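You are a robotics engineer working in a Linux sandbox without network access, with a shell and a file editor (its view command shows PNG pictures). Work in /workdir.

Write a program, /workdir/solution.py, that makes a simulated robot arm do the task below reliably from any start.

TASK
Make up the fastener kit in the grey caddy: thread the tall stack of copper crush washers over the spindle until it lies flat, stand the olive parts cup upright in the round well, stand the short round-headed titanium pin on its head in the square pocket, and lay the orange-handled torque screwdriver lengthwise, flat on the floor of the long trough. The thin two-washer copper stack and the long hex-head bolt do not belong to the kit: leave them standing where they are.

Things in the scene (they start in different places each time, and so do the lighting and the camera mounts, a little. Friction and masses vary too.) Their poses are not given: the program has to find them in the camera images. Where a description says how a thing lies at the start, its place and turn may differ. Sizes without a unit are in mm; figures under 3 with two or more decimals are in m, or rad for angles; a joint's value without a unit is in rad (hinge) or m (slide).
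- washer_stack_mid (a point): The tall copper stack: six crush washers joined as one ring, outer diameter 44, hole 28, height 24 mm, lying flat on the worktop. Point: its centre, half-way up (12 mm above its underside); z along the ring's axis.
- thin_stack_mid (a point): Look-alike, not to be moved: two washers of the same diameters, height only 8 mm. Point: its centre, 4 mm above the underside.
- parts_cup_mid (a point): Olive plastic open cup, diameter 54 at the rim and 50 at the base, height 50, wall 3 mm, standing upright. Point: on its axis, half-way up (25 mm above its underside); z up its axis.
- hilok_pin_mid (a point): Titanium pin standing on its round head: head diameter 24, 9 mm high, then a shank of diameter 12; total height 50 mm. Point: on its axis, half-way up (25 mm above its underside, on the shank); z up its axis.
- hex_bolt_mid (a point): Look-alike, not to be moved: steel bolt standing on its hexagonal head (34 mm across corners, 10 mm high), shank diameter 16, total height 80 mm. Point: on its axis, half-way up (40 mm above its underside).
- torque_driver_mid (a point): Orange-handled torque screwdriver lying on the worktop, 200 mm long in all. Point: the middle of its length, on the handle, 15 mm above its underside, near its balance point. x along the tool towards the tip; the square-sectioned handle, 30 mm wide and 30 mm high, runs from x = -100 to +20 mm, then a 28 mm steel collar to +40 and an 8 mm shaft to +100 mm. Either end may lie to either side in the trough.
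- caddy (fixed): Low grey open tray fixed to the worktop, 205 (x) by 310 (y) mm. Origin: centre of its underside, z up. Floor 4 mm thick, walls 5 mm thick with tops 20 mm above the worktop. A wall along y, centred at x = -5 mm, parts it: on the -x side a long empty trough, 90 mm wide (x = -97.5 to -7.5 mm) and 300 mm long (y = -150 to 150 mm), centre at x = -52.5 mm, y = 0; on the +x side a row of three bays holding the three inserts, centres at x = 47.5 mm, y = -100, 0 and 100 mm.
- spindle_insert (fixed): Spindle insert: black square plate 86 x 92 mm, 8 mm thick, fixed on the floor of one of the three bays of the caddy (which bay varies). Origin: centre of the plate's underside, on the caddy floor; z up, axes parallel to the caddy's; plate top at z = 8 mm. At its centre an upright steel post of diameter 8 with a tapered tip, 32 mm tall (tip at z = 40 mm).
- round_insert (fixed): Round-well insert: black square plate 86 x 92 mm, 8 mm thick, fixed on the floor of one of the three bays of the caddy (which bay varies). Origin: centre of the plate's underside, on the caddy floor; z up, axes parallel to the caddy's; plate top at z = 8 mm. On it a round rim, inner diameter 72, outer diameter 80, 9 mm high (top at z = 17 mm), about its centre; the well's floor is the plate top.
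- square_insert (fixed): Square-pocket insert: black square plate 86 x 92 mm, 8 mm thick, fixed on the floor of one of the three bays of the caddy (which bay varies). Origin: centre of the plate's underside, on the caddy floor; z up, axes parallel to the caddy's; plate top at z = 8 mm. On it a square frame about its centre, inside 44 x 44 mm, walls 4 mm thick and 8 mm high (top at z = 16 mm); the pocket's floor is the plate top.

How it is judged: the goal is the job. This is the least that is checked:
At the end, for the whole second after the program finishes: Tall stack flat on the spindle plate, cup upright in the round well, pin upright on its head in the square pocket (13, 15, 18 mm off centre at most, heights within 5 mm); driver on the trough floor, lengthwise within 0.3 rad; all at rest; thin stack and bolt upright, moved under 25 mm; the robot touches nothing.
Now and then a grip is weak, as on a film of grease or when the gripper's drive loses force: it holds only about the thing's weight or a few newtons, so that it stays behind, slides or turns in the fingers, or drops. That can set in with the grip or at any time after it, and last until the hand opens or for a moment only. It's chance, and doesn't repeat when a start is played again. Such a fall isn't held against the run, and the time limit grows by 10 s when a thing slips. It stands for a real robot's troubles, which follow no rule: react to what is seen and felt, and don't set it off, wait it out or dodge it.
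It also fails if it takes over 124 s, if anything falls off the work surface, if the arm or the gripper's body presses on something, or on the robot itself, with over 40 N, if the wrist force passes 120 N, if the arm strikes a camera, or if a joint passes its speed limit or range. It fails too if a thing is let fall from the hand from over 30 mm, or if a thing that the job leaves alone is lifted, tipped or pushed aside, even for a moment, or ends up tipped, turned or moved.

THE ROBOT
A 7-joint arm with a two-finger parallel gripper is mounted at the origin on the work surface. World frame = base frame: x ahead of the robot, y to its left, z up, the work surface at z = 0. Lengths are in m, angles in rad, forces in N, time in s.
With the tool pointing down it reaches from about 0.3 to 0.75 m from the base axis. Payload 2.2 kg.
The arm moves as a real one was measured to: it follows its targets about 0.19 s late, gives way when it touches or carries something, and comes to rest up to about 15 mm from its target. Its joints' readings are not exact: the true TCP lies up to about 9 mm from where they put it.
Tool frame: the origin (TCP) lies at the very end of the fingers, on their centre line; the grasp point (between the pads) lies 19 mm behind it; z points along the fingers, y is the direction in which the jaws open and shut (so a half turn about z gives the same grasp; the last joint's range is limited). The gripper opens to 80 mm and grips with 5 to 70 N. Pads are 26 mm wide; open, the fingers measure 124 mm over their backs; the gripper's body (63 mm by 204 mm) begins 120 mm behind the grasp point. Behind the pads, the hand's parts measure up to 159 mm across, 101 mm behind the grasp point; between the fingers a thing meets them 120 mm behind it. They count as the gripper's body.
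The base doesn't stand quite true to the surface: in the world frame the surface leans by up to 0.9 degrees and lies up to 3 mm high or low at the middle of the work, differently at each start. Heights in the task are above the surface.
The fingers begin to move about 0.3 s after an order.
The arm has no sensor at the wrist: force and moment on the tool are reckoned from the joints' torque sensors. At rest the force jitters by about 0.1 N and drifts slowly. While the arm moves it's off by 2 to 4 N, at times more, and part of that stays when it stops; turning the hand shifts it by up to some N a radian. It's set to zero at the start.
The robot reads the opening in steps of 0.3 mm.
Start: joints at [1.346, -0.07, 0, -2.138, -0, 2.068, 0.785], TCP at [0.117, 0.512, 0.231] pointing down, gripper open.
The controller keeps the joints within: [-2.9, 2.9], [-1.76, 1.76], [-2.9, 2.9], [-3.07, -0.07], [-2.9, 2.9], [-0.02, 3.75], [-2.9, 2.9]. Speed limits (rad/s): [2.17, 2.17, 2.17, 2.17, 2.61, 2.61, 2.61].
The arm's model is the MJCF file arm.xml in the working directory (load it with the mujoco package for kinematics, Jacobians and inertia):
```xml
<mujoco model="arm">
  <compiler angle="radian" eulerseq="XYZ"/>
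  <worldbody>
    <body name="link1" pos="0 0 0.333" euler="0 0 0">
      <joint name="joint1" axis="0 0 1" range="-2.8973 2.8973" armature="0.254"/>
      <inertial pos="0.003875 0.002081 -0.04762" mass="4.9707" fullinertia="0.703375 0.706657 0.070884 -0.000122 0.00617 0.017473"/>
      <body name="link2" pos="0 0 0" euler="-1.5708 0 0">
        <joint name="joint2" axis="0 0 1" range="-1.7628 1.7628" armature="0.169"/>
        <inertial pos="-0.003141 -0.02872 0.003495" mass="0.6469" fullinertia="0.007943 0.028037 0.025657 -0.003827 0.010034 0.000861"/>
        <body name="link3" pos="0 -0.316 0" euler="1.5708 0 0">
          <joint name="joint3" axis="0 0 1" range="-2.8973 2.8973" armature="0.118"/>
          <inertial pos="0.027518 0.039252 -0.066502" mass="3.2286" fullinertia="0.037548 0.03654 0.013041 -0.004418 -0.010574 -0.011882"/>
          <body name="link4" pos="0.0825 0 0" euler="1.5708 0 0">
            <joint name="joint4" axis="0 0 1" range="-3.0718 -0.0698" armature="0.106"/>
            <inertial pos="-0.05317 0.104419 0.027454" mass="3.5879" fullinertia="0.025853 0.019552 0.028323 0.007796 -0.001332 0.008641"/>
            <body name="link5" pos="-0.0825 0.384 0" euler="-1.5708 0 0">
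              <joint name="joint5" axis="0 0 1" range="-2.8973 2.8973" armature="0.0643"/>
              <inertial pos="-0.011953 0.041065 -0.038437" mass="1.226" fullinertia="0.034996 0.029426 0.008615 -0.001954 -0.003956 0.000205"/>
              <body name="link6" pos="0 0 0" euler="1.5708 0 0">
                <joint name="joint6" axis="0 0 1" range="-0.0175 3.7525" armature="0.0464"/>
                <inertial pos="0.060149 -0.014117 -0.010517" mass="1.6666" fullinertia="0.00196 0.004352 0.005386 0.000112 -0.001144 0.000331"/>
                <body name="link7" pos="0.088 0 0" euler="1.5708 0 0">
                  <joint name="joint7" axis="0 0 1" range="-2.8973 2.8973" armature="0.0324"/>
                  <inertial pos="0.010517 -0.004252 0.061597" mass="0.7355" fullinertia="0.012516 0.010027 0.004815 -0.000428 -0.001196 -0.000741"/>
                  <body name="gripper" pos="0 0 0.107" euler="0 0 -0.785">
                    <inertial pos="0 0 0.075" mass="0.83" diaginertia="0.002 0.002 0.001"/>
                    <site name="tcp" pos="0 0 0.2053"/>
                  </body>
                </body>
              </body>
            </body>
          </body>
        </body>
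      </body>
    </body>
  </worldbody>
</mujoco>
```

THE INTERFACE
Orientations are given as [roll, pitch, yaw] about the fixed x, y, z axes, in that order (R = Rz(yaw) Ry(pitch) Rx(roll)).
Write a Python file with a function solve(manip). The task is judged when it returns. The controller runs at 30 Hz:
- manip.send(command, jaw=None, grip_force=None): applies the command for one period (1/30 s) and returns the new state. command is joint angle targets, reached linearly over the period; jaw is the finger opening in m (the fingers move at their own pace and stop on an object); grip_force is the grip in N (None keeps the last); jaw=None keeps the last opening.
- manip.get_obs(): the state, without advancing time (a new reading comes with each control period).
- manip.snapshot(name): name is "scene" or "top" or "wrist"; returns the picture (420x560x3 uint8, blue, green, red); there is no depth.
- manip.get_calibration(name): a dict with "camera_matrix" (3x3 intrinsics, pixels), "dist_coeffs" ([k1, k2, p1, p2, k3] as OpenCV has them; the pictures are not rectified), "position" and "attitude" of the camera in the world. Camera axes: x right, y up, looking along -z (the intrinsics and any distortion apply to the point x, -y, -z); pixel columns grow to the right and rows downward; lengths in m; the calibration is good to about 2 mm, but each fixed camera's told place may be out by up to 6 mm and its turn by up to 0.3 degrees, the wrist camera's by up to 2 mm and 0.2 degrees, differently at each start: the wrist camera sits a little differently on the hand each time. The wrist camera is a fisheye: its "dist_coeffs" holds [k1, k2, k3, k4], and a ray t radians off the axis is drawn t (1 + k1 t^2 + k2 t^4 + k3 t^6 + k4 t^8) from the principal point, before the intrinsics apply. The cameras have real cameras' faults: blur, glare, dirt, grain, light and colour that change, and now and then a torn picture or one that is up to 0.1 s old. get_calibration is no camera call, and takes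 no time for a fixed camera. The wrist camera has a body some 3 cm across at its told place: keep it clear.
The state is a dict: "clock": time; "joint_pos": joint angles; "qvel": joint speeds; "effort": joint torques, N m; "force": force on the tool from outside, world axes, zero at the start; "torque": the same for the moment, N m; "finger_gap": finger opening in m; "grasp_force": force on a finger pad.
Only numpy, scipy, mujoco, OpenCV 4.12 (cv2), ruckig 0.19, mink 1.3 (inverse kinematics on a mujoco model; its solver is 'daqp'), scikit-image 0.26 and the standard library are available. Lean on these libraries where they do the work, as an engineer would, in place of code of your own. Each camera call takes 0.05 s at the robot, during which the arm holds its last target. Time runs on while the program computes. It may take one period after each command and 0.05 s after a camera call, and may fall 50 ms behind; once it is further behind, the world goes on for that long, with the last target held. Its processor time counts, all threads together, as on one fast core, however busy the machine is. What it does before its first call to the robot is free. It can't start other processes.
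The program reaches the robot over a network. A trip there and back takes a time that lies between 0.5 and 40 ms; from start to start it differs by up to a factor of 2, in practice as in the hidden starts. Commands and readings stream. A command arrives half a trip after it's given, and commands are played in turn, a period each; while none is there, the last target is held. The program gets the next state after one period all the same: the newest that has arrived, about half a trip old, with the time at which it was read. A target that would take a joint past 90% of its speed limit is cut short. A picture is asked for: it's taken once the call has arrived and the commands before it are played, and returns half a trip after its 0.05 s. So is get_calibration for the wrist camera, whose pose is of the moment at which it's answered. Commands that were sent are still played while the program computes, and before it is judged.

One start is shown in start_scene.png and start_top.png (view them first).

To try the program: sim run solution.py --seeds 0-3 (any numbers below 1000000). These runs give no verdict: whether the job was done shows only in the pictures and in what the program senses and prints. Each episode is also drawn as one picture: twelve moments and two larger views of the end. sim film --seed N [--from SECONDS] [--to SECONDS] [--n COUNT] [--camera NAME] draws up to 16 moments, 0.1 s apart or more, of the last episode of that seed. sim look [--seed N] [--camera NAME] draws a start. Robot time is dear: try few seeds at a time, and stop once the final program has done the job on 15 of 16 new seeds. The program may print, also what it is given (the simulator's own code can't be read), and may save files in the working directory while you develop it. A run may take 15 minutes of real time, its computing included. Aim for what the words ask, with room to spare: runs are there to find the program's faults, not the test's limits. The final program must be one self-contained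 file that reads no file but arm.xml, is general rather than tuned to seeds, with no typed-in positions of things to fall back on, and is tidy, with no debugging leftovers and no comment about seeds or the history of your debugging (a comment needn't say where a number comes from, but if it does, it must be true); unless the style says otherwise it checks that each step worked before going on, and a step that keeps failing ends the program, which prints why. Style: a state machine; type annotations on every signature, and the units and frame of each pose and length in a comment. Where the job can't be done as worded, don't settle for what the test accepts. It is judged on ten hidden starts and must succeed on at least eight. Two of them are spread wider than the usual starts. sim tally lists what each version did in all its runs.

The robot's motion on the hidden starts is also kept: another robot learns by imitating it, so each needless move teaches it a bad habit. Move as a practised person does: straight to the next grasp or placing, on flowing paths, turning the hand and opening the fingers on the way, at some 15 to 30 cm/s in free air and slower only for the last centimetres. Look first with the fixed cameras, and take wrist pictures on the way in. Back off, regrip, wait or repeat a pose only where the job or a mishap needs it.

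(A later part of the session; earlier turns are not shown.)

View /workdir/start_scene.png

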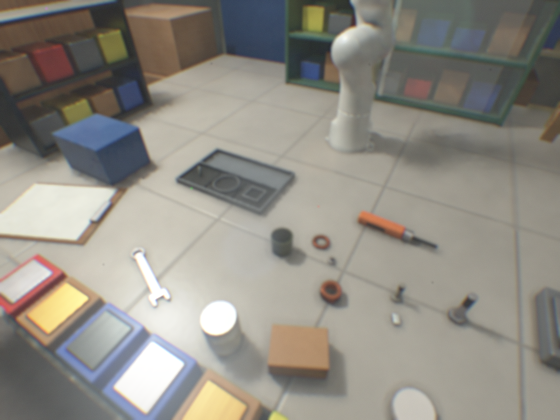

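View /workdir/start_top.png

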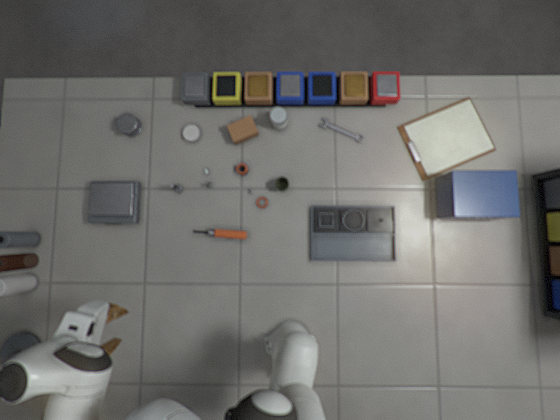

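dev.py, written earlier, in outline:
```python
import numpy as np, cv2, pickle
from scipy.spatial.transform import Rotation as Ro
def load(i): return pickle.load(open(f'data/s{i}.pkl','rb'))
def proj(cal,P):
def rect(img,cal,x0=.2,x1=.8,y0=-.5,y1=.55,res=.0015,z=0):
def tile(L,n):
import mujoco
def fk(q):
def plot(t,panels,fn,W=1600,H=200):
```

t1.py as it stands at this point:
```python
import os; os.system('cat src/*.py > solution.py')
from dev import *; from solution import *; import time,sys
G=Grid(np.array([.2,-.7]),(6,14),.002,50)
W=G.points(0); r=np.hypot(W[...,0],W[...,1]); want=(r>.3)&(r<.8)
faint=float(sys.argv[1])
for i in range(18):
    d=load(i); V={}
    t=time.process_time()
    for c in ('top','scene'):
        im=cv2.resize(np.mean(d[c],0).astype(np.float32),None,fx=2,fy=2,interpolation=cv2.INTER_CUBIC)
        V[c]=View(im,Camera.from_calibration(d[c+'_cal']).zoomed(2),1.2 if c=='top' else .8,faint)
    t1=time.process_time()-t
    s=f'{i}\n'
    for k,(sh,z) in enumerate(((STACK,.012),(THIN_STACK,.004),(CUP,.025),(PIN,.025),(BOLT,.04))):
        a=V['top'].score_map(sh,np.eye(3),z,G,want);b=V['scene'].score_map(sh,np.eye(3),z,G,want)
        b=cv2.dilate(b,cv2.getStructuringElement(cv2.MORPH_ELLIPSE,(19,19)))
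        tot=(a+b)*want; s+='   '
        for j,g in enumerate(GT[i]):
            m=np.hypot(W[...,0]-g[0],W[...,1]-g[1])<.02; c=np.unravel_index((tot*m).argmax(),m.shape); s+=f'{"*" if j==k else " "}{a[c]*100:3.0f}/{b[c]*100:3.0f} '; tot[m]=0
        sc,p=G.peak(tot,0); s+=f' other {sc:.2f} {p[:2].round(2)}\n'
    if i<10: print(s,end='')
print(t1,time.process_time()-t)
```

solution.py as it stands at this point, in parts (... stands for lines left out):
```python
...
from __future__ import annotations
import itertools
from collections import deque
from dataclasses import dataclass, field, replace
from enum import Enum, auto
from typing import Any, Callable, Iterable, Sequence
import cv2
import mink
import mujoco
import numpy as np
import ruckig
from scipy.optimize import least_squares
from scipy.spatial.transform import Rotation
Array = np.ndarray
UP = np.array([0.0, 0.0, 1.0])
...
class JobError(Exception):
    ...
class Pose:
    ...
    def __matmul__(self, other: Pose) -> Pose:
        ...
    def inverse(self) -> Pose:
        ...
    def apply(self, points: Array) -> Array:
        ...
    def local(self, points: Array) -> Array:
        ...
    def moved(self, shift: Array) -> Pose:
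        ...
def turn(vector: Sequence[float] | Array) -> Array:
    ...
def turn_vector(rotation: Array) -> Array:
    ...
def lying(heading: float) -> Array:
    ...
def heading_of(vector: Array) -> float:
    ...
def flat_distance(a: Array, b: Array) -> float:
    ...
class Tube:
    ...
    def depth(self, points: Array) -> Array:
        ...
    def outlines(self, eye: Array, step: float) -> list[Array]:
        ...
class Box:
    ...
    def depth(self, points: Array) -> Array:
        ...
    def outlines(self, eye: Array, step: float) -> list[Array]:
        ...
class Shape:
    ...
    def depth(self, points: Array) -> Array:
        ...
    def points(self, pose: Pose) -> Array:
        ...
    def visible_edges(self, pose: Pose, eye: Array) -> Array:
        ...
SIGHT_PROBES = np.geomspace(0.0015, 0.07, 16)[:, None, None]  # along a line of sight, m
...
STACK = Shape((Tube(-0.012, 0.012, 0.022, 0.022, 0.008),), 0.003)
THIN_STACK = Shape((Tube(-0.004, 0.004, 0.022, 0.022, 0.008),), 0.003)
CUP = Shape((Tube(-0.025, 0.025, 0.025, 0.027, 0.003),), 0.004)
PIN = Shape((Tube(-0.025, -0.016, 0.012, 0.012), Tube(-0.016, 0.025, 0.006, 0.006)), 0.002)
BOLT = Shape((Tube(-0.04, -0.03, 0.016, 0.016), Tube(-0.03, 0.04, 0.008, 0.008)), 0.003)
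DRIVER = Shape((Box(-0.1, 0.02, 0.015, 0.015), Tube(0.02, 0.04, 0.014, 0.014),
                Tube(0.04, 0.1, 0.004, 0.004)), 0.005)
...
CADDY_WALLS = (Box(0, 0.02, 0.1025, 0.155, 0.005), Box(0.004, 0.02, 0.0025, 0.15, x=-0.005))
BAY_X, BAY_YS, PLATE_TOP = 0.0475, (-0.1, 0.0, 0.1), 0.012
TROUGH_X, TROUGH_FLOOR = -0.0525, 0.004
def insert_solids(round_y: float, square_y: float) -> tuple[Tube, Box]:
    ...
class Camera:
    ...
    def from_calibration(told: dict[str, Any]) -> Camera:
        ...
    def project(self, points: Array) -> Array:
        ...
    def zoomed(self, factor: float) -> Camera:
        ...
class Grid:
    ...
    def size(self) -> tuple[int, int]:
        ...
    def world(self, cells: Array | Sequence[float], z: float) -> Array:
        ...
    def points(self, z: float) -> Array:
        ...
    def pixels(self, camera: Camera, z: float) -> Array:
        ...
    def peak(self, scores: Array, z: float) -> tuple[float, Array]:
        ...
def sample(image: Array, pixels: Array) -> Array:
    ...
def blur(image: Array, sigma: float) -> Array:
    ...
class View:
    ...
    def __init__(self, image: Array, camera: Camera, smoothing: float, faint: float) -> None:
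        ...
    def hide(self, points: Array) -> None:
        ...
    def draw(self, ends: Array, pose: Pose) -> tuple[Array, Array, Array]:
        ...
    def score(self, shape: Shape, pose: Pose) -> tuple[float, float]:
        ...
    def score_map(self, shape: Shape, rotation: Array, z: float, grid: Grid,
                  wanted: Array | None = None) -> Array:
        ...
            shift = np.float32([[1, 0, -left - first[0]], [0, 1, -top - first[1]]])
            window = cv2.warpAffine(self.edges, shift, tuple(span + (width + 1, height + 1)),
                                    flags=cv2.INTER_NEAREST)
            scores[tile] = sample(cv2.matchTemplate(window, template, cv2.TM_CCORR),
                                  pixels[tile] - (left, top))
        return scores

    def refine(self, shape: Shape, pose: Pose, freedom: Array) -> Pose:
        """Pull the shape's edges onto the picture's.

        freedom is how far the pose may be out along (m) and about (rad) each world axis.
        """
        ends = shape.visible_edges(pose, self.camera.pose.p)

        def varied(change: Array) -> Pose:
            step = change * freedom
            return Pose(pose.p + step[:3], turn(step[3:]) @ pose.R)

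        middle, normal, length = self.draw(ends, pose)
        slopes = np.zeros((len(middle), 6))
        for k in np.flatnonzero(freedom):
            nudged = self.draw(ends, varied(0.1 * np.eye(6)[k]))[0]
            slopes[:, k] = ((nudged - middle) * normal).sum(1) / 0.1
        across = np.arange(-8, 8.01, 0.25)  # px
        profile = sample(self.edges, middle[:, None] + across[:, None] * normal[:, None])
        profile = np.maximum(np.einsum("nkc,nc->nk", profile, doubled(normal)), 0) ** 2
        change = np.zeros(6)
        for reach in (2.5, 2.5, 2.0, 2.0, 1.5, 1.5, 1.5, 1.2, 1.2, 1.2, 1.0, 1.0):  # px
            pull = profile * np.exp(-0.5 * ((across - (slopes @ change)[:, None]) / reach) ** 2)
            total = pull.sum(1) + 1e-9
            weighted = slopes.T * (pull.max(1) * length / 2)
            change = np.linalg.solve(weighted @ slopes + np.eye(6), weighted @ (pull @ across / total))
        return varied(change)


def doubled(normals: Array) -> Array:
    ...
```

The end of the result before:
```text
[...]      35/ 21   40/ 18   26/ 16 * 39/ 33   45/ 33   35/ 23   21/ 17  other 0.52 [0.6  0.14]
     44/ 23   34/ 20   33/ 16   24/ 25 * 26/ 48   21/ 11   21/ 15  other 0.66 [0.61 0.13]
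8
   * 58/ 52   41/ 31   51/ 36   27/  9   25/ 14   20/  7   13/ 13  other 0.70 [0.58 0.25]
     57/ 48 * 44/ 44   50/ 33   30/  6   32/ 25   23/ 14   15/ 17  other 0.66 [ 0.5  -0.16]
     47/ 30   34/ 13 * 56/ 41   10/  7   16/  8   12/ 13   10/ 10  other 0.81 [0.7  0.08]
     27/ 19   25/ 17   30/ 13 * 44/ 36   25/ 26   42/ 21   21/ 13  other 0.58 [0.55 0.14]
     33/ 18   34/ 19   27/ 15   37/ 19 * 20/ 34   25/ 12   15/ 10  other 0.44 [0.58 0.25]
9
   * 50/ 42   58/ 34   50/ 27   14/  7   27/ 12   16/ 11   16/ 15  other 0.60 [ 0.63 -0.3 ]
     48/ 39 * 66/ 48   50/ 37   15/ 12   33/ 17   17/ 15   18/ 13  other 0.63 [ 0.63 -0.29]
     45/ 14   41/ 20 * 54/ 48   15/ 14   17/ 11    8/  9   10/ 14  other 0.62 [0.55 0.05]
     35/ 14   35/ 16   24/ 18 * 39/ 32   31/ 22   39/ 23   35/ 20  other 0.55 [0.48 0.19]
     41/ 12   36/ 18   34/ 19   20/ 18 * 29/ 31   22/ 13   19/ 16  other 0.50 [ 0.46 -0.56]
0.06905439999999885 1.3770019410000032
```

```bash
cd /workdir; cat > src/d_map.py <<'E'
# --------------------------------------------------------------------------- fixed cameras

WORKTOP = Grid(np.array([0.16, -0.7]), (7, 14), 0.002, 50)
REACH = (0.28, 0.79)  # distances from the base axis at which things are looked for, m
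CELLS = WORKTOP.points(0.0).astype(np.float32)  # m, world
CELL_RADII = np.hypot(CELLS[..., 0], CELLS[..., 1])
REACHABLE = (CELL_RADII > REACH[0]) & (CELL_RADII < REACH[1])


def cells_near(points: Array, radius: float) -> Array:
    """Mask of the worktop cells within the radius (m) of any of the world points (m)."""
    mask = np.zeros(WORKTOP.size, np.uint8)
    for row, column in (np.atleast_2d(points)[:, :2] - WORKTOP.corner) / WORKTOP.cell:
        cv2.circle(mask, (round(column), round(row)), round(radius / WORKTOP.cell), 1, -1)
    return mask > 0


def annulus(inner: float, outer: float) -> Array:
    """Worktop kernel that averages between two radii (m)."""
    n = round(outer / WORKTOP.cell)
    radius = np.hypot(*np.mgrid[-n:n + 1, -n:n + 1]) * WORKTOP.cell
    inside = (radius >= inner) & (radius <= outer)
    return (inside / inside.sum()).astype(np.float32)


def stands_out(plan: Array, inner: float, outer: float) -> Array:
    """Mean of a worktop map between two radii (m), less its mean just outside them."""
    return (cv2.filter2D(plan, -1, annulus(inner, outer))
            - cv2.filter2D(np.maximum(plan, 0), -1, annulus(outer + 0.008, outer + 0.016)))


def spread(plan: Array, radius: float) -> Array:
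    """Highest value of a worktop map within the radius (m)."""
    return cv2.dilate(plan, (annulus(0, radius) > 0).astype(np.uint8))


def peaks(plan: Array, allowed: Array, count: int, apart: float) -> list[tuple[float, Array]]:
    """Scores and world points (m, z = 0) of a worktop map's best peaks, some way (m) apart."""
    plan = np.where(allowed & (plan >= spread(plan, 0.004)), plan, -np.inf)
    found = []
    for _ in range(count):
        found.append(WORKTOP.peak(plan, 0.0))
        plan[cells_near(found[-1][1], apart)] = -np.inf
    return found


class FixedView(View):
    """A fixed camera's picture, with how dark and how red it is against the worktop."""

    def __init__(self, images: Sequence[Array], camera: Camera) -> None:
        image = np.mean(images, axis=0, dtype=np.float32)
        large = cv2.resize(image, None, fx=2, fy=2, interpolation=cv2.INTER_CUBIC)
        super().__init__(large, camera.zoomed(2), 1.2, 0.015)
        small = cv2.resize(image, None, fx=0.5, fy=0.5).astype(np.uint8)
        ground = cv2.log(cv2.medianBlur(small, 29).astype(np.float32) + 20.0)
        blue, green, red = cv2.split(self.tones - cv2.resize(ground, None, fx=4, fy=4))
        self.dark = -(blue + green + red) / 3
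        self.red = red - green

    def plan(self, image: Array, z: float) -> Array:
        """One of this view's images drawn on the worktop grid at height z (m)."""
        return sample(image, WORKTOP.pixels(self.camera, z))

    def ring_map(self) -> Array:
        return stands_out(np.clip(self.plan(self.red, 0.014), -0.1, 0.25), 0.013, 0.022)

    def cup_map(self) -> Array:
        return stands_out(np.minimum(self.plan(self.dark - np.maximum(self.red, 0), 0.028), 0.8),
                          0, 0.025)

    def spot_map(self, z: float, radius: float) -> Array:
        """Darkness of a spot of about this radius (m) at height z (m)."""
        plan = self.plan(self.dark, z)
        sigma = radius / WORKTOP.cell
        return blur(plan, 0.4 * sigma) - blur(plan, 1.6 * sigma)


def best_placing(plan: Array, pattern: Callable[[Array, Array], Array], half: float,
                 allowed: Array, headings: Iterable[float]) -> tuple[float, Array, float]:
    """Slide and turn a pattern, a function of x and y (m) within +-half, over a worktop map.

    Returns the best score with its world point (m, z = 0) and heading (rad).
    """
    n = round(half / WORKTOP.cell / 2)
    x, y = np.mgrid[-n:n + 1, -n:n + 1] * 2 * WORKTOP.cell
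    coarse = cv2.pyrDown(plan)
    grid = replace(WORKTOP, cell=2 * WORKTOP.cell)
    trials = []
    for heading in headings:
        c, s = np.cos(heading), np.sin(heading)
        kernel = pattern(c * x + s * y, c * y - s * x).astype(np.float32)
        scores = np.where(allowed[::2, ::2], cv2.filter2D(coarse, -1, kernel), -np.inf)
        trials.append((*grid.peak(scores, 0.0), heading))
    return max(trials, key=lambda trial: trial[0])


def patch(x: Array, y: Array, half_x: float, half_y: float, band: float = np.inf) -> Array:
    """Kernel that averages over a rectangle, or over a band inside its border. Sizes in m."""
    inward = np.minimum(half_x - np.abs(x), half_y - np.abs(y))
    inside = (inward > 0) & (inward < band)
    return inside / inside.sum()


def find_caddy(top: FixedView) -> Pose:
    """The caddy's world pose (m), but for a half turn: a dark rectangle of its size."""
    def border(x: Array, y: Array) -> Array:
        return patch(x, y, 0.1225, 0.175, 0.02) - patch(x, y, 0.1025, 0.155, 0.02)

    contrast, point, heading = best_placing(top.plan(top.tones.max(2), 0.015), border, 0.215,
                                            REACHABLE & (CELL_RADII < 0.74), np.arange(-1.55, 1.6, 0.1))
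    if contrast < 0.08:
        raise JobError("the caddy is not to be seen")
    return Pose(point, turn(UP * heading))


def find_driver(top: FixedView, allowed: Array) -> Pose:
    """The driver's world pose (m): an orange bar, with the dark shaft beyond one end."""
    def handle(x: Array, y: Array) -> Array:
        return patch(x, y, 0.06, 0.015) - 2 * patch(x, y, 0.08, 0.035, 0.012)

    contrast, point, heading = best_placing(np.clip(top.plan(top.red, 0.02), 0, 0.3), handle, 0.09,
                                            allowed, np.arange(0, np.pi, 0.1))
    if contrast < 0.04:
        raise JobError("the driver is not to be seen")

    def shaft_contrast(pose: Pose) -> float:
        lines = [np.linspace((0, y, 0.05), (0, y, 0.095), 12) for y in np.arange(-7, 8) * 0.003]
        across = sample(top.dark, top.camera.project(pose.apply(np.array(lines)))).mean(1)
        return float(across[4:11].max() - max(across[:4].min(), across[11:].min()))

    ways = [Pose(point + 0.015 * UP + 0.04 * lying(h)[:, 2], lying(h)) for h in (heading, heading + np.pi)]
    ways = [top.refine(DRIVER, way, ON_LEVEL) for way in ways]
    return max(ways, key=lambda way: shaft_contrast(way) + 2 * top.score(DRIVER, way)[0])


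ON_LEVEL = np.array([0.006, 0.006, 0, 0, 0, 0.06])  # a pose's freedom on a level floor, m and rad
BAY_ORDERS = tuple(itertools.permutations(BAY_YS))  # y of spindle, well and pocket, m, caddy frame


def bay_evidence(view: View, caddy: Pose) -> Array:
    """How well the inserts' edges show for each of BAY_ORDERS, with the caddy at a world pose."""
    shown = {y: [np.prod(view.score(Shape((solid,), 0.004), caddy)) for solid in insert_solids(y, y)]
             for y in BAY_YS}
    return np.array([shown[well][0] + shown[pocket][1] for _, well, pocket in BAY_ORDERS])


E
cat > t2.py <<'E'
import os; os.system('cat src/*.py > solution.py')
from dev import *; from solution import *; import time,sys
np.set_printoptions(precision=2,suppress=True,linewidth=170)
T=[]
def over(im,cam,sh,pose,col=(0,255,0)):
    for u in cam.project(pose.apply(sh.visible_edges(pose,cam.pose.p).mean(0))): cv2.circle(im,tuple(np.rint(u*16).astype(int)),8,col,-1,cv2.LINE_AA,4)
for i in range(18):
    d=load(i); t=time.process_time()
    top,sc=[FixedView(d[c],Camera.from_calibration(d[c+'_cal'])) for c in ('top','scene')]
    t1=time.process_time(); cad=find_caddy(top); t2=time.process_time(); drv=find_driver(top,REACHABLE); t3=time.process_time()
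    W=Shape(CADDY_WALLS,.008); O=Shape((Box(0,.02,.1025,.155),),.008)
    cad=top.refine(O,cad,ON_LEVEL)
    free=REACHABLE&~cells_near(DRIVER.points(drv)[:200],.012)&(O.depth(cad.local(CELLS+UP*.01))<-.012)
    rt,rs,ct,cs=top.ring_map(),sc.ring_map(),top.cup_map(),sc.cup_map()
    R=peaks(rt+spread(rs,.022),free,3,.035); C=peaks(ct+spread(cs,.022),free,2,.04)
    offs=[p-WORKTOP.peak(m*cells_near(p,.026),0)[1] for (s,p),m in zip(R[:2]+C[:1],(rs,rs,cs))]
    sc.camera=replace(sc.camera,pose=sc.camera.pose.moved(np.mean(offs,0)))
    nm=lambda p:'TtCPBnr?'[np.argmin(np.r_[np.linalg.norm(GT[i]-p,axis=1),.02])]
    print(i,[(nm(p),round(s,2)) for s,p in R+C],np.array(offs)[:,:2].ravel()*1e3)
    print('   hole',[(nm(p),[round(float(v.plan(v.dark+v.red,z)[cells_near(p,.006)].mean()),2) for v,z in ((top,.014),)]) for s,p in R[:2]])
    im=cv2.resize(d['top'][0],None,fx=2,fy=2); over(im,top.camera,W,cad); over(im,top.camera,DRIVER,drv); T.append(im[250:600,300:860])
    for fl in (0,np.pi):
        c2=Pose(cad.p,cad.R@turn(UP*fl)); 
        print('   ',*[bay_evidence(v,v.refine(W,v.refine(W,c2,ON_LEVEL),ON_LEVEL)) for v in (top,sc)])
    pickle.dump((top,sc,cad,drv,free,R,C),open(f'/tmp/f{i}.pkl','wb'))
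print(t1-t,t2-t1,t3-t2)
cv2.imwrite('pics/t.png',tile(T,3))
E
python t2.py
```

View /workdir/pics/t.png

```text
0 [('T', 0.36), ('?', 0.34), ('t', 0.32), ('C', 1.14), ('?', 0.75)] [18.  6. 20.  6. 24.  2.]
   hole [('T', [0.21]), ('?', [0.52])]
    [0.22 0.47 0.44 0.84 0.29 0.44] [0.28 0.4  0.53 0.67 0.3  0.32]
    [0.25 0.31 0.31 0.31 0.26 0.2 ] [0.2  0.17 0.23 0.17 0.16 0.13]
1 [('T', 0.48), ('t', 0.45), ('?', 0.2), ('C', 1.16), ('?', 0.62)] [ -8.   8. -18.   6.  14.  12.]
   hole [('T', [0.59]), ('t', [0.07])]
    [0.23 0.25 0.29 0.18 0.43 0.3 ] [0.26 0.36 0.33 0.34 0.56 0.47]
    [0.19 0.24 0.32 0.21 0.28 0.12] [0.32 0.3  0.39 0.3  0.34 0.26]
2 [('T', 0.45), ('t', 0.43), ('?', 0.33), ('C', 1.17), ('T', 0.72)] [ 8. -2.  2. -2. 24. -2.]
   hole [('T', [0.97]), ('t', [0.12])]
    [0.38 0.25 0.6  0.39 0.3  0.22] [0.5  0.43 0.8  0.59 0.48 0.35]
    [0.08 0.16 0.22 0.16 0.16 0.03] [0.19 0.23 0.22 0.2  0.22 0.15]
3 [('T', 0.48), ('t', 0.45), ('?', 0.32), ('C', 1.13), ('?', 0.5)] [  0.  -4. -10.  -8.  14.   0.]
   hole [('T', [0.82]), ('t', [0.08])]
    [0.5  0.33 0.3  0.25 0.29 0.42] [0.93 0.57 0.61 0.37 0.41 0.53]
    [0.2  0.26 0.28 0.25 0.25 0.17] [0.24 0.19 0.29 0.2  0.22 0.18]
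4 [('T', 0.49), ('t', 0.46), ('?', 0.33), ('C', 1.2), ('?', 0.66)] [ 4. -2. -4. -2. 24. -2.]
   hole [('T', [0.38]), ('t', [0.15])]
    [0.27 0.49 0.38 0.3  0.73 0.43] [0.29 0.48 0.34 0.35 0.69 0.52]
    [0.21 0.19 0.23 0.24 0.19 0.23] [0.19 0.26 0.25 0.26 0.19 0.14]
5 [('T', 0.48), ('t', 0.42), ('?', 0.34), ('C', 1.17), ('?', 0.77)] [  4.  -2. -10.   0.  12.   4.]
   hole [('T', [0.6]), ('t', [0.11])]
    [0.24 0.38 0.49 0.7  0.33 0.4 ] [0.27 0.46 0.49 0.83 0.36 0.51]
    [0.19 0.2  0.28 0.23 0.21 0.14] [0.21 0.19 0.26 0.2  0.19 0.15]
6 [('t', 0.47), ('T', 0.46), ('?', 0.33), ('C', 1.31), ('?', 0.74)] [-10.  -6.   2.  -2.  12.   0.]
   hole [('t', [0.1]), ('T', [0.6])]
    [0.23 0.24 0.5  0.32 0.27 0.08] [0.4  0.2  0.71 0.37 0.35 0.22]
    [0.13 0.16 0.1  0.13 0.1  0.1 ] [0.15 0.25 0.2  0.25 0.16 0.09]
7 [('T', 0.45), ('t', 0.43), ('?', 0.34), ('C', 1.23), ('T', 0.69)] [ 6.  0. -2. -2. 22.  0.]
   hole [('T', [0.83]), ('t', [0.11])]
    [0.37 0.33 0.2  0.28 0.22 0.34] [0.33 0.43 0.2  0.31 0.24 0.26]
    [0.22 0.31 0.25 0.33 0.23 0.21] [0.21 0.16 0.21 0.15 0.1  0.09]
8 [('T', 0.48), ('t', 0.4), ('?', 0.35), ('C', 1.23), ('?', 0.72)] [ -6.   0. -14.  -2.   8.   4.]
   hole [('T', [0.79]), ('t', [0.3])]
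    [0.2  0.32 0.54 0.47 0.44 0.25] [0.55 0.31 0.79 0.61 0.36 0.43]
    [0.17 0.22 0.21 0.25 0.19 0.19] [0.4  0.45 0.38 0.42 0.35 0.34]
9 [('T', 0.43), ('t', 0.36), ('?', 0.34), ('C', 1.18), ('?', 0.84)] [ 8.  0.  0. -2. 24.  6.]
   hole [('T', [0.65]), ('t', [0.05])]
    [0.31 0.21 0.24 0.31 0.35 0.52] [0.44 0.39 0.39 0.46 0.64 0.75]
    [0.06 0.12 0.16 0.11 0.14 0.01] [0.26 0.23 0.32 0.23 0.25 0.19]
10 [('t', 0.47), ('T', 0.41), ('?', 0.33), ('C', 1.24), ('?', 0.68)] [-8. -8.  2. -2. 12.  0.]
   hole [('t', [0.06]), ('T', [0.75])]
    [0.36 0.26 0.59 0.43 0.29 0.23] [0.45 0.31 0.72 0.52 0.39 0.33]
    [0.21 0.23 0.36 0.22 0.29 0.14] [0.25 0.18 0.26 0.22 0.14 0.16]
11 [('T', 0.45), ('t', 0.44), ('?', 0.3), ('C', 1.13), ('?', 0.7)] [ -2.   4. -14.  -2.  10.   2.]
   hole [('T', [0.49]), ('t', [0.04])]
    [0.37 0.82 0.21 0.45 0.45 0.23] [0.61 0.8  0.39 0.39 0.62 0.43]
    [0.11 0.17 0.14 0.17 0.15 0.11] [0.29 0.29 0.35 0.3  0.28 0.23]
12 [('T', 0.49), ('t', 0.47), ('?', 0.34), ('C', 1.16), ('T', 0.51)] [ 0.  2. -8.  0. 12.  4.]
   hole [('T', [1.06]), ('t', [0.07])]
    [0.35 0.6  0.42 0.31 0.78 0.42] [0.23 0.44 0.38 0.3  0.75 0.46]
    [0.11 0.19 0.19 0.2  0.19 0.12] [0.18 0.22 0.2  0.22 0.14 0.12]
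13 [('T', 0.48), ('t', 0.43), ('?', 0.25), ('C', 1.15), ('?', 0.68)] [ 8.  2. -2.  0. 22.  6.]
   hole [('T', [0.53]), ('t', [0.03])]
    [0.22 0.14 0.17 0.3  0.32 0.53] [0.42 0.32 0.39 0.46 0.57 0.74]
    [0.04 0.05 0.15 0.05 0.13 0.01] [0.25 0.21 0.28 0.21 0.19 0.16]
14 [('T', 0.48), ('t', 0.44), ('?', 0.33), ('C', 1.2), ('T', 0.63)] [-2.  4. -8.  0. 14.  4.]
   hole [('T', [0.73]), ('t', [0.07])]
    [0.16 0.29 0.31 0.37 0.32 0.24] [0.43 0.38 0.66 0.6  0.36 0.36]
    [0.14 0.17 0.14 0.21 0.14 0.18] [0.25 0.26 0.29 0.27 0.22 0.2 ]
15 [('T', 0.48), ('t', 0.42), ('?', 0.33), ('C', 1.12), ('T', 0.63)] [ -2.   2. -12.   0.  20.   2.]
   hole [('T', [0.66]), ('t', [0.09])]
    [0.22 0.27 0.37 0.48 0.29 0.34] [0.3  0.42 0.43 0.7  0.29 0.44]
    [0.17 0.19 0.2  0.24 0.23 0.25] [0.18 0.18 0.21 0.19 0.13 0.1 ]
16 [('T', 0.47), ('?', 0.35), ('t', 0.32), ('C', 1.06), ('T', 0.45)] [ -6.  -8.   2. -10.   8.  -2.]
   hole [('T', [0.67]), ('?', [0.66])]
    [0.05 0.25 0.25 0.24 0.44 0.23] [0.24 0.33 0.26 0.3  0.48 0.43]
    [0.04 0.13 0.08 0.17 0.05 0.05] [0.27 0.26 0.29 0.26 0.2  0.18]
17 [('T', 0.45), ('t', 0.42), ('?', 0.35), ('C', 1.21), ('?', 0.81)] [ -8.   6. -14.   4.  12.   2.]
   hole [('T', [0.64]), ('t', [0.1])]
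    [0.45 0.69 0.35 0.49 0.42 0.31] [0.58 0.78 0.41 0.46 0.56 0.41]
    [0.11 0.17 0.17 0.16 0.19 0.13] [0.25 0.24 0.26 0.25 0.22 0.22]
0.09433021100000083 0.13220827299999982 0.09245643799999925
```

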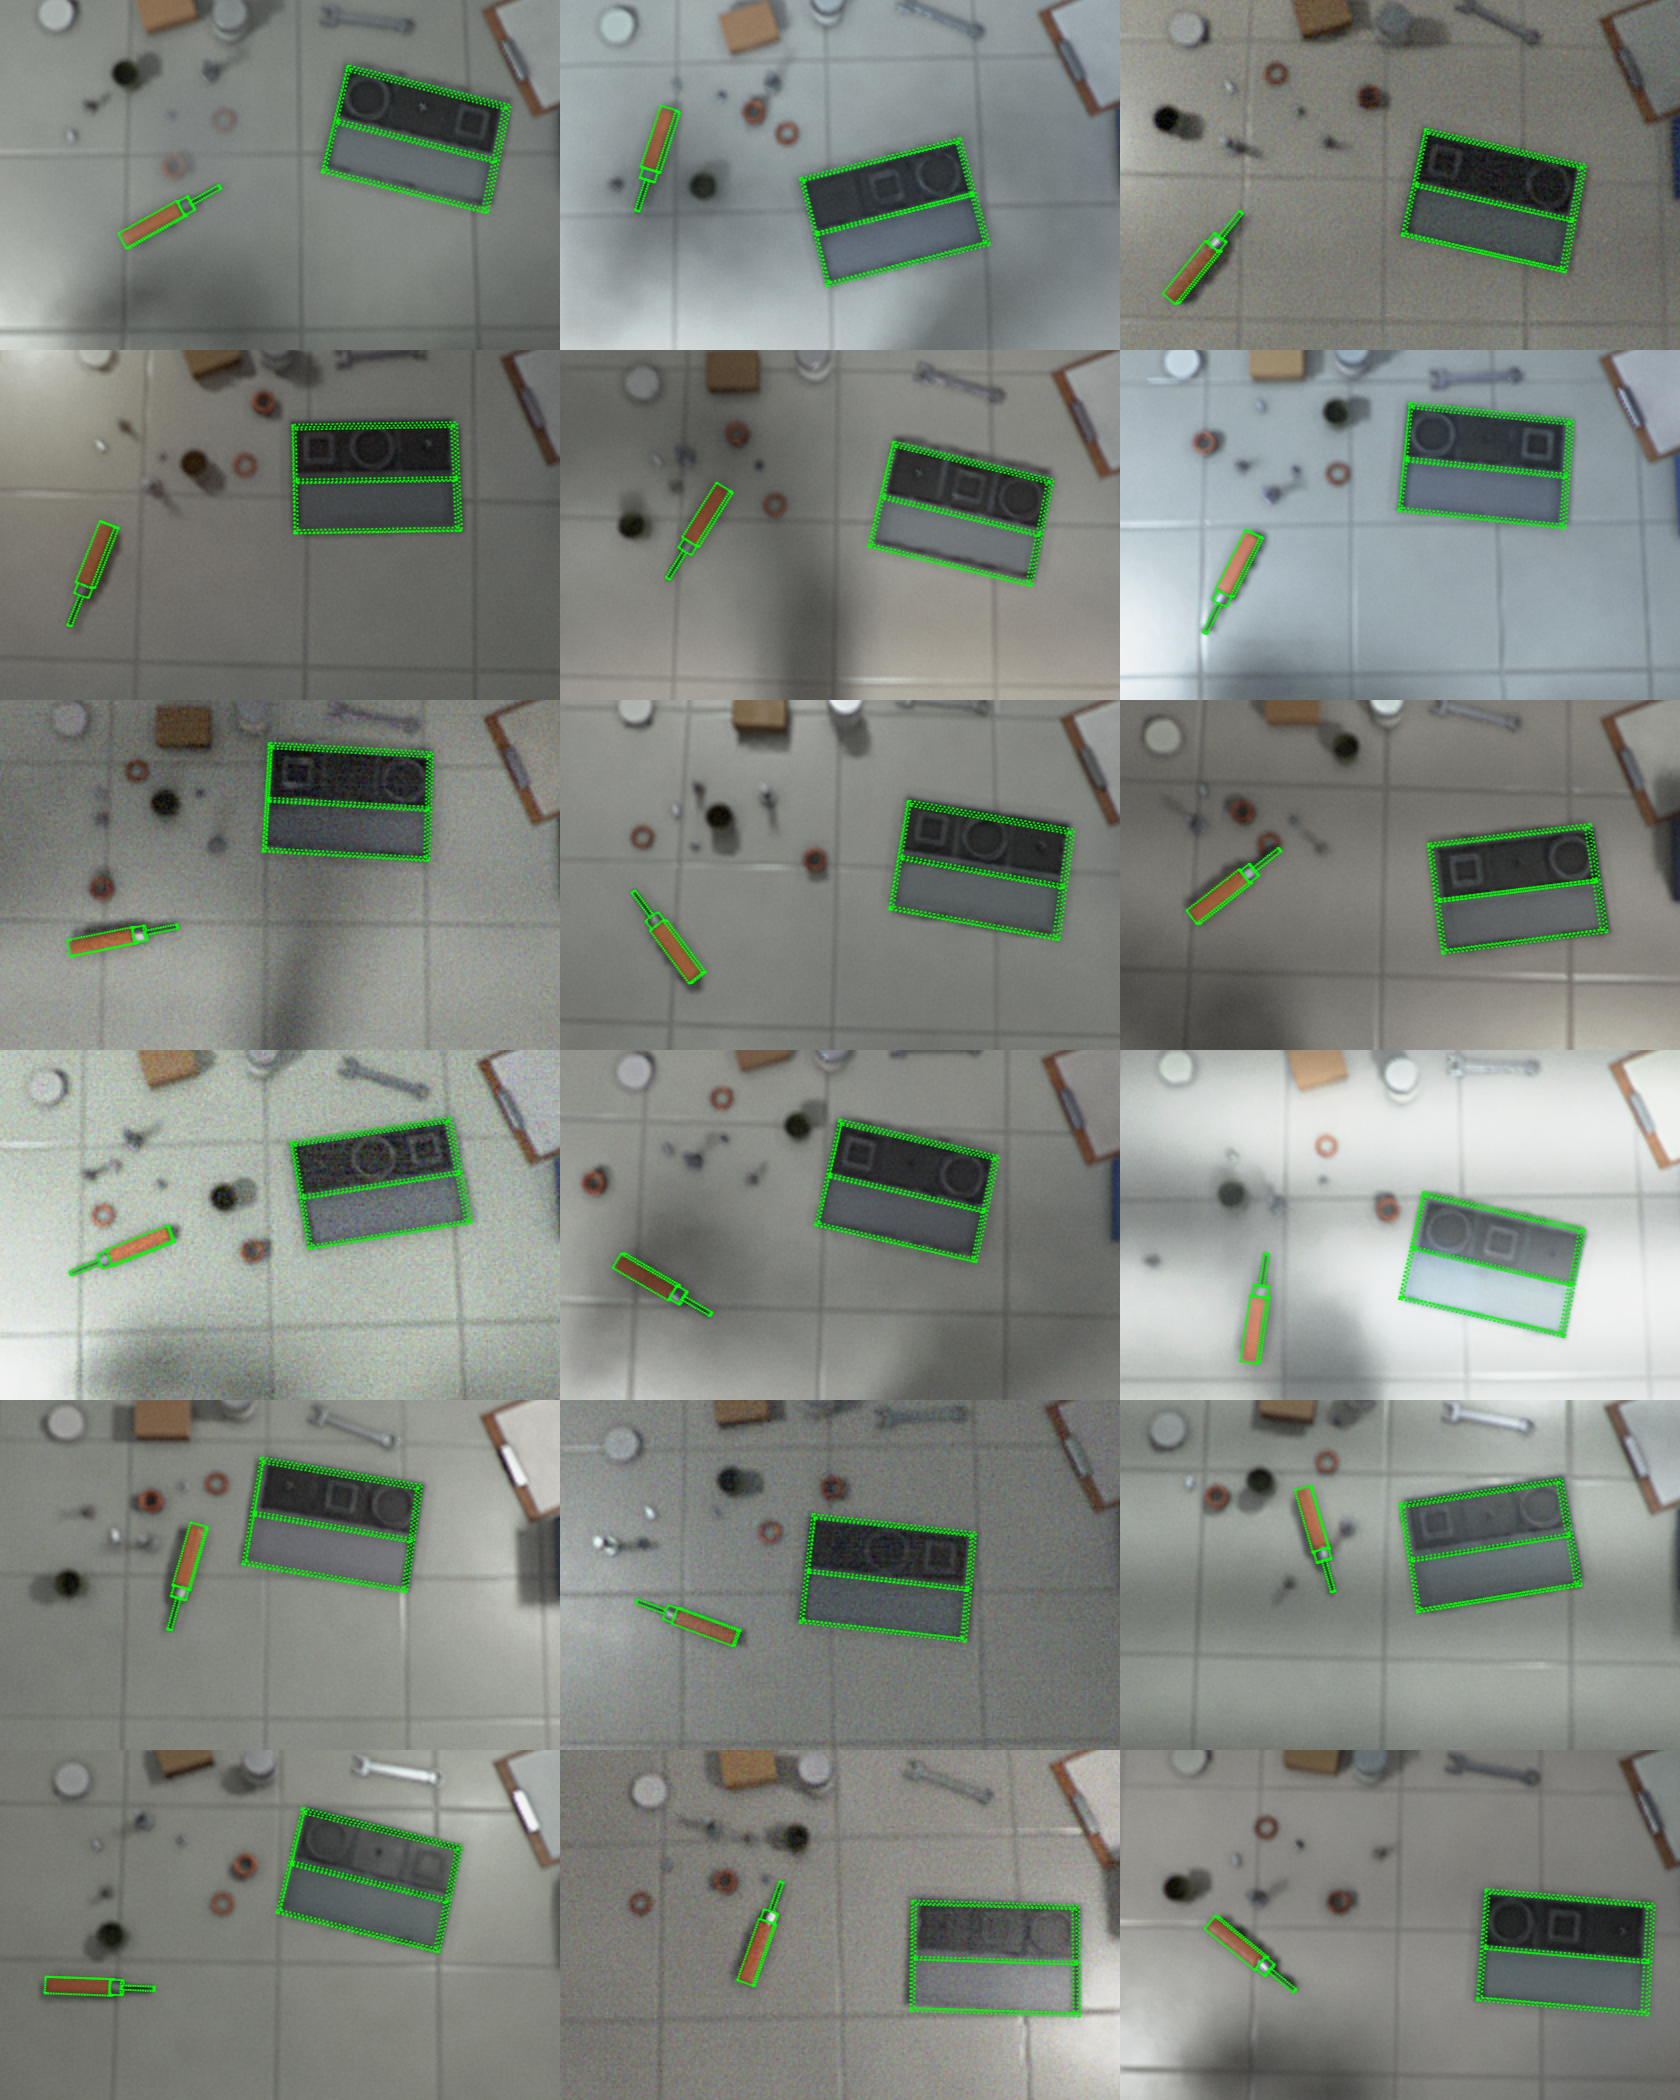

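```bash
cd /workdir; python - <<'E'
s=open('src/c_vis.py').read()
s=s.replace('''    def refine(self''','''    def find(self, shape: Shape, pose: Pose, radius: float) -> tuple[float, Pose]:
        """The best score, and its pose, within a level shift (m) of a world pose."""
        cell = 0.0008  # m
        n = 10 * int(np.ceil(radius / cell / 5))
        grid = Grid(pose.p[:2] - cell * n / 2, (1, 1), cell, n)
        score, point = grid.peak(self.score_map(shape, pose.R, pose.p[2], grid), pose.p[2])
        return score, Pose(point, pose.R)

    def refine(self''')
open('src/c_vis.py','w').write(s)
E
cat > t3.py <<'E'
import os; os.system('cat src/*.py > solution.py')
from dev import *; from solution import *; import time,sys
np.set_printoptions(precision=2,suppress=True,linewidth=190)
I=np.eye(3); F=[]
for i in range(18):
    top,sc,cad,drv,free,R,C=pickle.load(open(f'/tmp/f{i}.pkl','rb')); sc.camera=Camera.from_calibration(load(i)['scene_cal'])
    nm=lambda p:'TtCPBnr?'[np.argmin(np.r_[np.linalg.norm((GT[i]-p)[:,:2],axis=1),.02])]
    offs=[];o=''
    for s,p in R+C[:1]:
        res=[]
        for sh,z in ((STACK,.012),(THIN_STACK,.004)) if nm(p)!='C' else ((CUP,.025),):
            a,pa=top.find(sh,Pose(p+UP*z,I),.004); b,pb=sc.find(sh,pa,.024); res.append((a,b))
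            if (nm(p),sh) in (('T',STACK),('t',THIN_STACK),('C',CUP)): offs.append(pa.p-pb.p)
        o+=f'{nm(p)} {np.ravel(res)} '
    print(i,o,np.array(offs)[:,:2].T.ravel().round(3)*1e3)
    sc.camera=replace(sc.camera,pose=sc.camera.pose.moved(np.median(offs,0)))
    pickle.dump((top,sc,cad,drv,free,R,C),open(f'/tmp/g{i}.pkl','wb'))
    for j in (3,4,5,6):
        g=GT[i][j].copy(); c=top.camera.pose.p; g=c+(g-c)*(1-.012/c[2]); g[2]=0
        v=g-sc.camera.pose.p; side=np.cross(v,UP); side/=np.linalg.norm(side)
        P=g+np.arange(.11,-.04,-.001)[:,None,None]*UP+np.arange(-.04,.04,.001)[:,None]*side
        F.append(np.clip(200-200*sample(sc.dark,sc.camera.project(P)),0,255).astype(np.uint8)); F[-1][[10,60,110],:6]=0
cv2.imwrite('pics/t.png',tile([F[i*4+j] for j in range(4) for i in range(18)],18))
E
python t3.py
```

View /workdir/pics/t.png

```text
0 T [0.44 0.03 0.44 0.07] ? [0.23 0.02 0.25 0.04] t [0.44 0.02 0.44 0.03] C [0.45 0.06]  [  9.  18. -22. -23. -19.  24.]
1 T [0.54 0.03 0.54 0.03] t [0.66 0.01 0.67 0.02] ? [ 0.    0.18 -0.01  0.08] C [0.56 0.01]  [-23.  21.  24.  -7.  18.  19.]
2 T [0.51 0.1  0.54 0.14] t [0.63 0.01 0.67 0.01] ? [0.15 0.03 0.13 0.03] C [0.39 0.11]  [ -6. -23. -17. -23. -16. -22.]
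3 T [0.48 0.1  0.46 0.08] t [0.7  0.04 0.7  0.05] ? [0.25 0.   0.26 0.  ] C [0.5  0.03]  [ 24.  -2.  15. -18. -10. -17.]
4 T [0.58 0.02 0.59 0.01] t [0.63 0.01 0.67 0.02] ? [0.19 0.01 0.22 0.01] C [0.53 0.01]  [ 18. -23.   2. -10.  24.  24.]
5 T [0.46 0.01 0.44 0.01] t [0.68 0.03 0.69 0.03] ? [0.24 0.04 0.25 0.06] C [0.47 0.11]  [-12.  24.  -2.  -2. -23.   7.]
6 t [0.56 0.04 0.6  0.04] T [0.49 0.04 0.5  0.02] ? [0.19 0.03 0.15 0.04] C [0.54 0.01]  [ -1.  14. -13. -21.  -7.  19.]
7 T [0.56 0.01 0.56 0.01] t [0.63 0.02 0.71 0.02] ? [0.17 0.02 0.19 0.01] C [0.43 0.04]  [-23.   8. -16. -12. -18.   4.]
8 T [0.59 0.   0.58 0.  ] t [0.43 0.   0.45 0.  ] ? [0.21 0.01 0.23 0.01] C [0.55 0.13]  [ 19. -10. -23.  -6. -12. -13.]
9 T [0.5  0.01 0.49 0.03] t [0.6  0.02 0.67 0.03] ? [0.22 0.03 0.24 0.03] C [0.55 0.02]  [ 24.  17. -22.  16. -19.   5.]
10 t [0.63 0.   0.68 0.  ] T [0.46 0.07 0.48 0.09] ? [0.23 0.03 0.23 0.03] C [0.55 0.13]  [-10. -16. -23. -21.   9. -19.]
11 T [0.57 0.04 0.58 0.06] t [0.65 0.   0.71 0.  ] ? [0.2  0.   0.23 0.  ] C [0.59 0.05]  [-10. -23. -15.  -6.  -6.  18.]
12 T [0.56 0.02 0.55 0.02] t [0.63 0.1  0.68 0.1 ] ? [0.17 0.04 0.15 0.05] C [0.56 0.02]  [-23.  -9.   7.  24. -23. -23.]
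13 T [0.51 0.04 0.51 0.05] t [0.61 0.01 0.62 0.02] ? [0.13 0.03 0.13 0.02] C [0.47 0.02]  [-23.  -3.  21. -10. -10.  -5.]
14 T [0.54 0.05 0.56 0.07] t [0.62 0.14 0.68 0.18] ? [0.17 0.03 0.19 0.02] C [0.52 0.02]  [-23.  -3.  -5. -22. -23.  11.]
15 T [0.52 0.01 0.54 0.02] t [0.67 0.02 0.68 0.02] ? [0.23 0.02 0.25 0.02] C [0.56 0.03]  [-11. -10.  22. -21. -22. -20.]
16 T [0.58 0.   0.58 0.  ] ? [0.1  0.01 0.1  0.02] t [0.59 0.01 0.67 0.01] C [0.5  0.11]  [ 24. -23. -22.  24. -23.  23.]
17 T [0.52 0.01 0.53 0.01] t [0.66 0.07 0.73 0.13] ? [0.11 0.03 0.11 0.04] C [0.42 0.04]  [ 19. -19.  -3.  19.  12.  17.]
```

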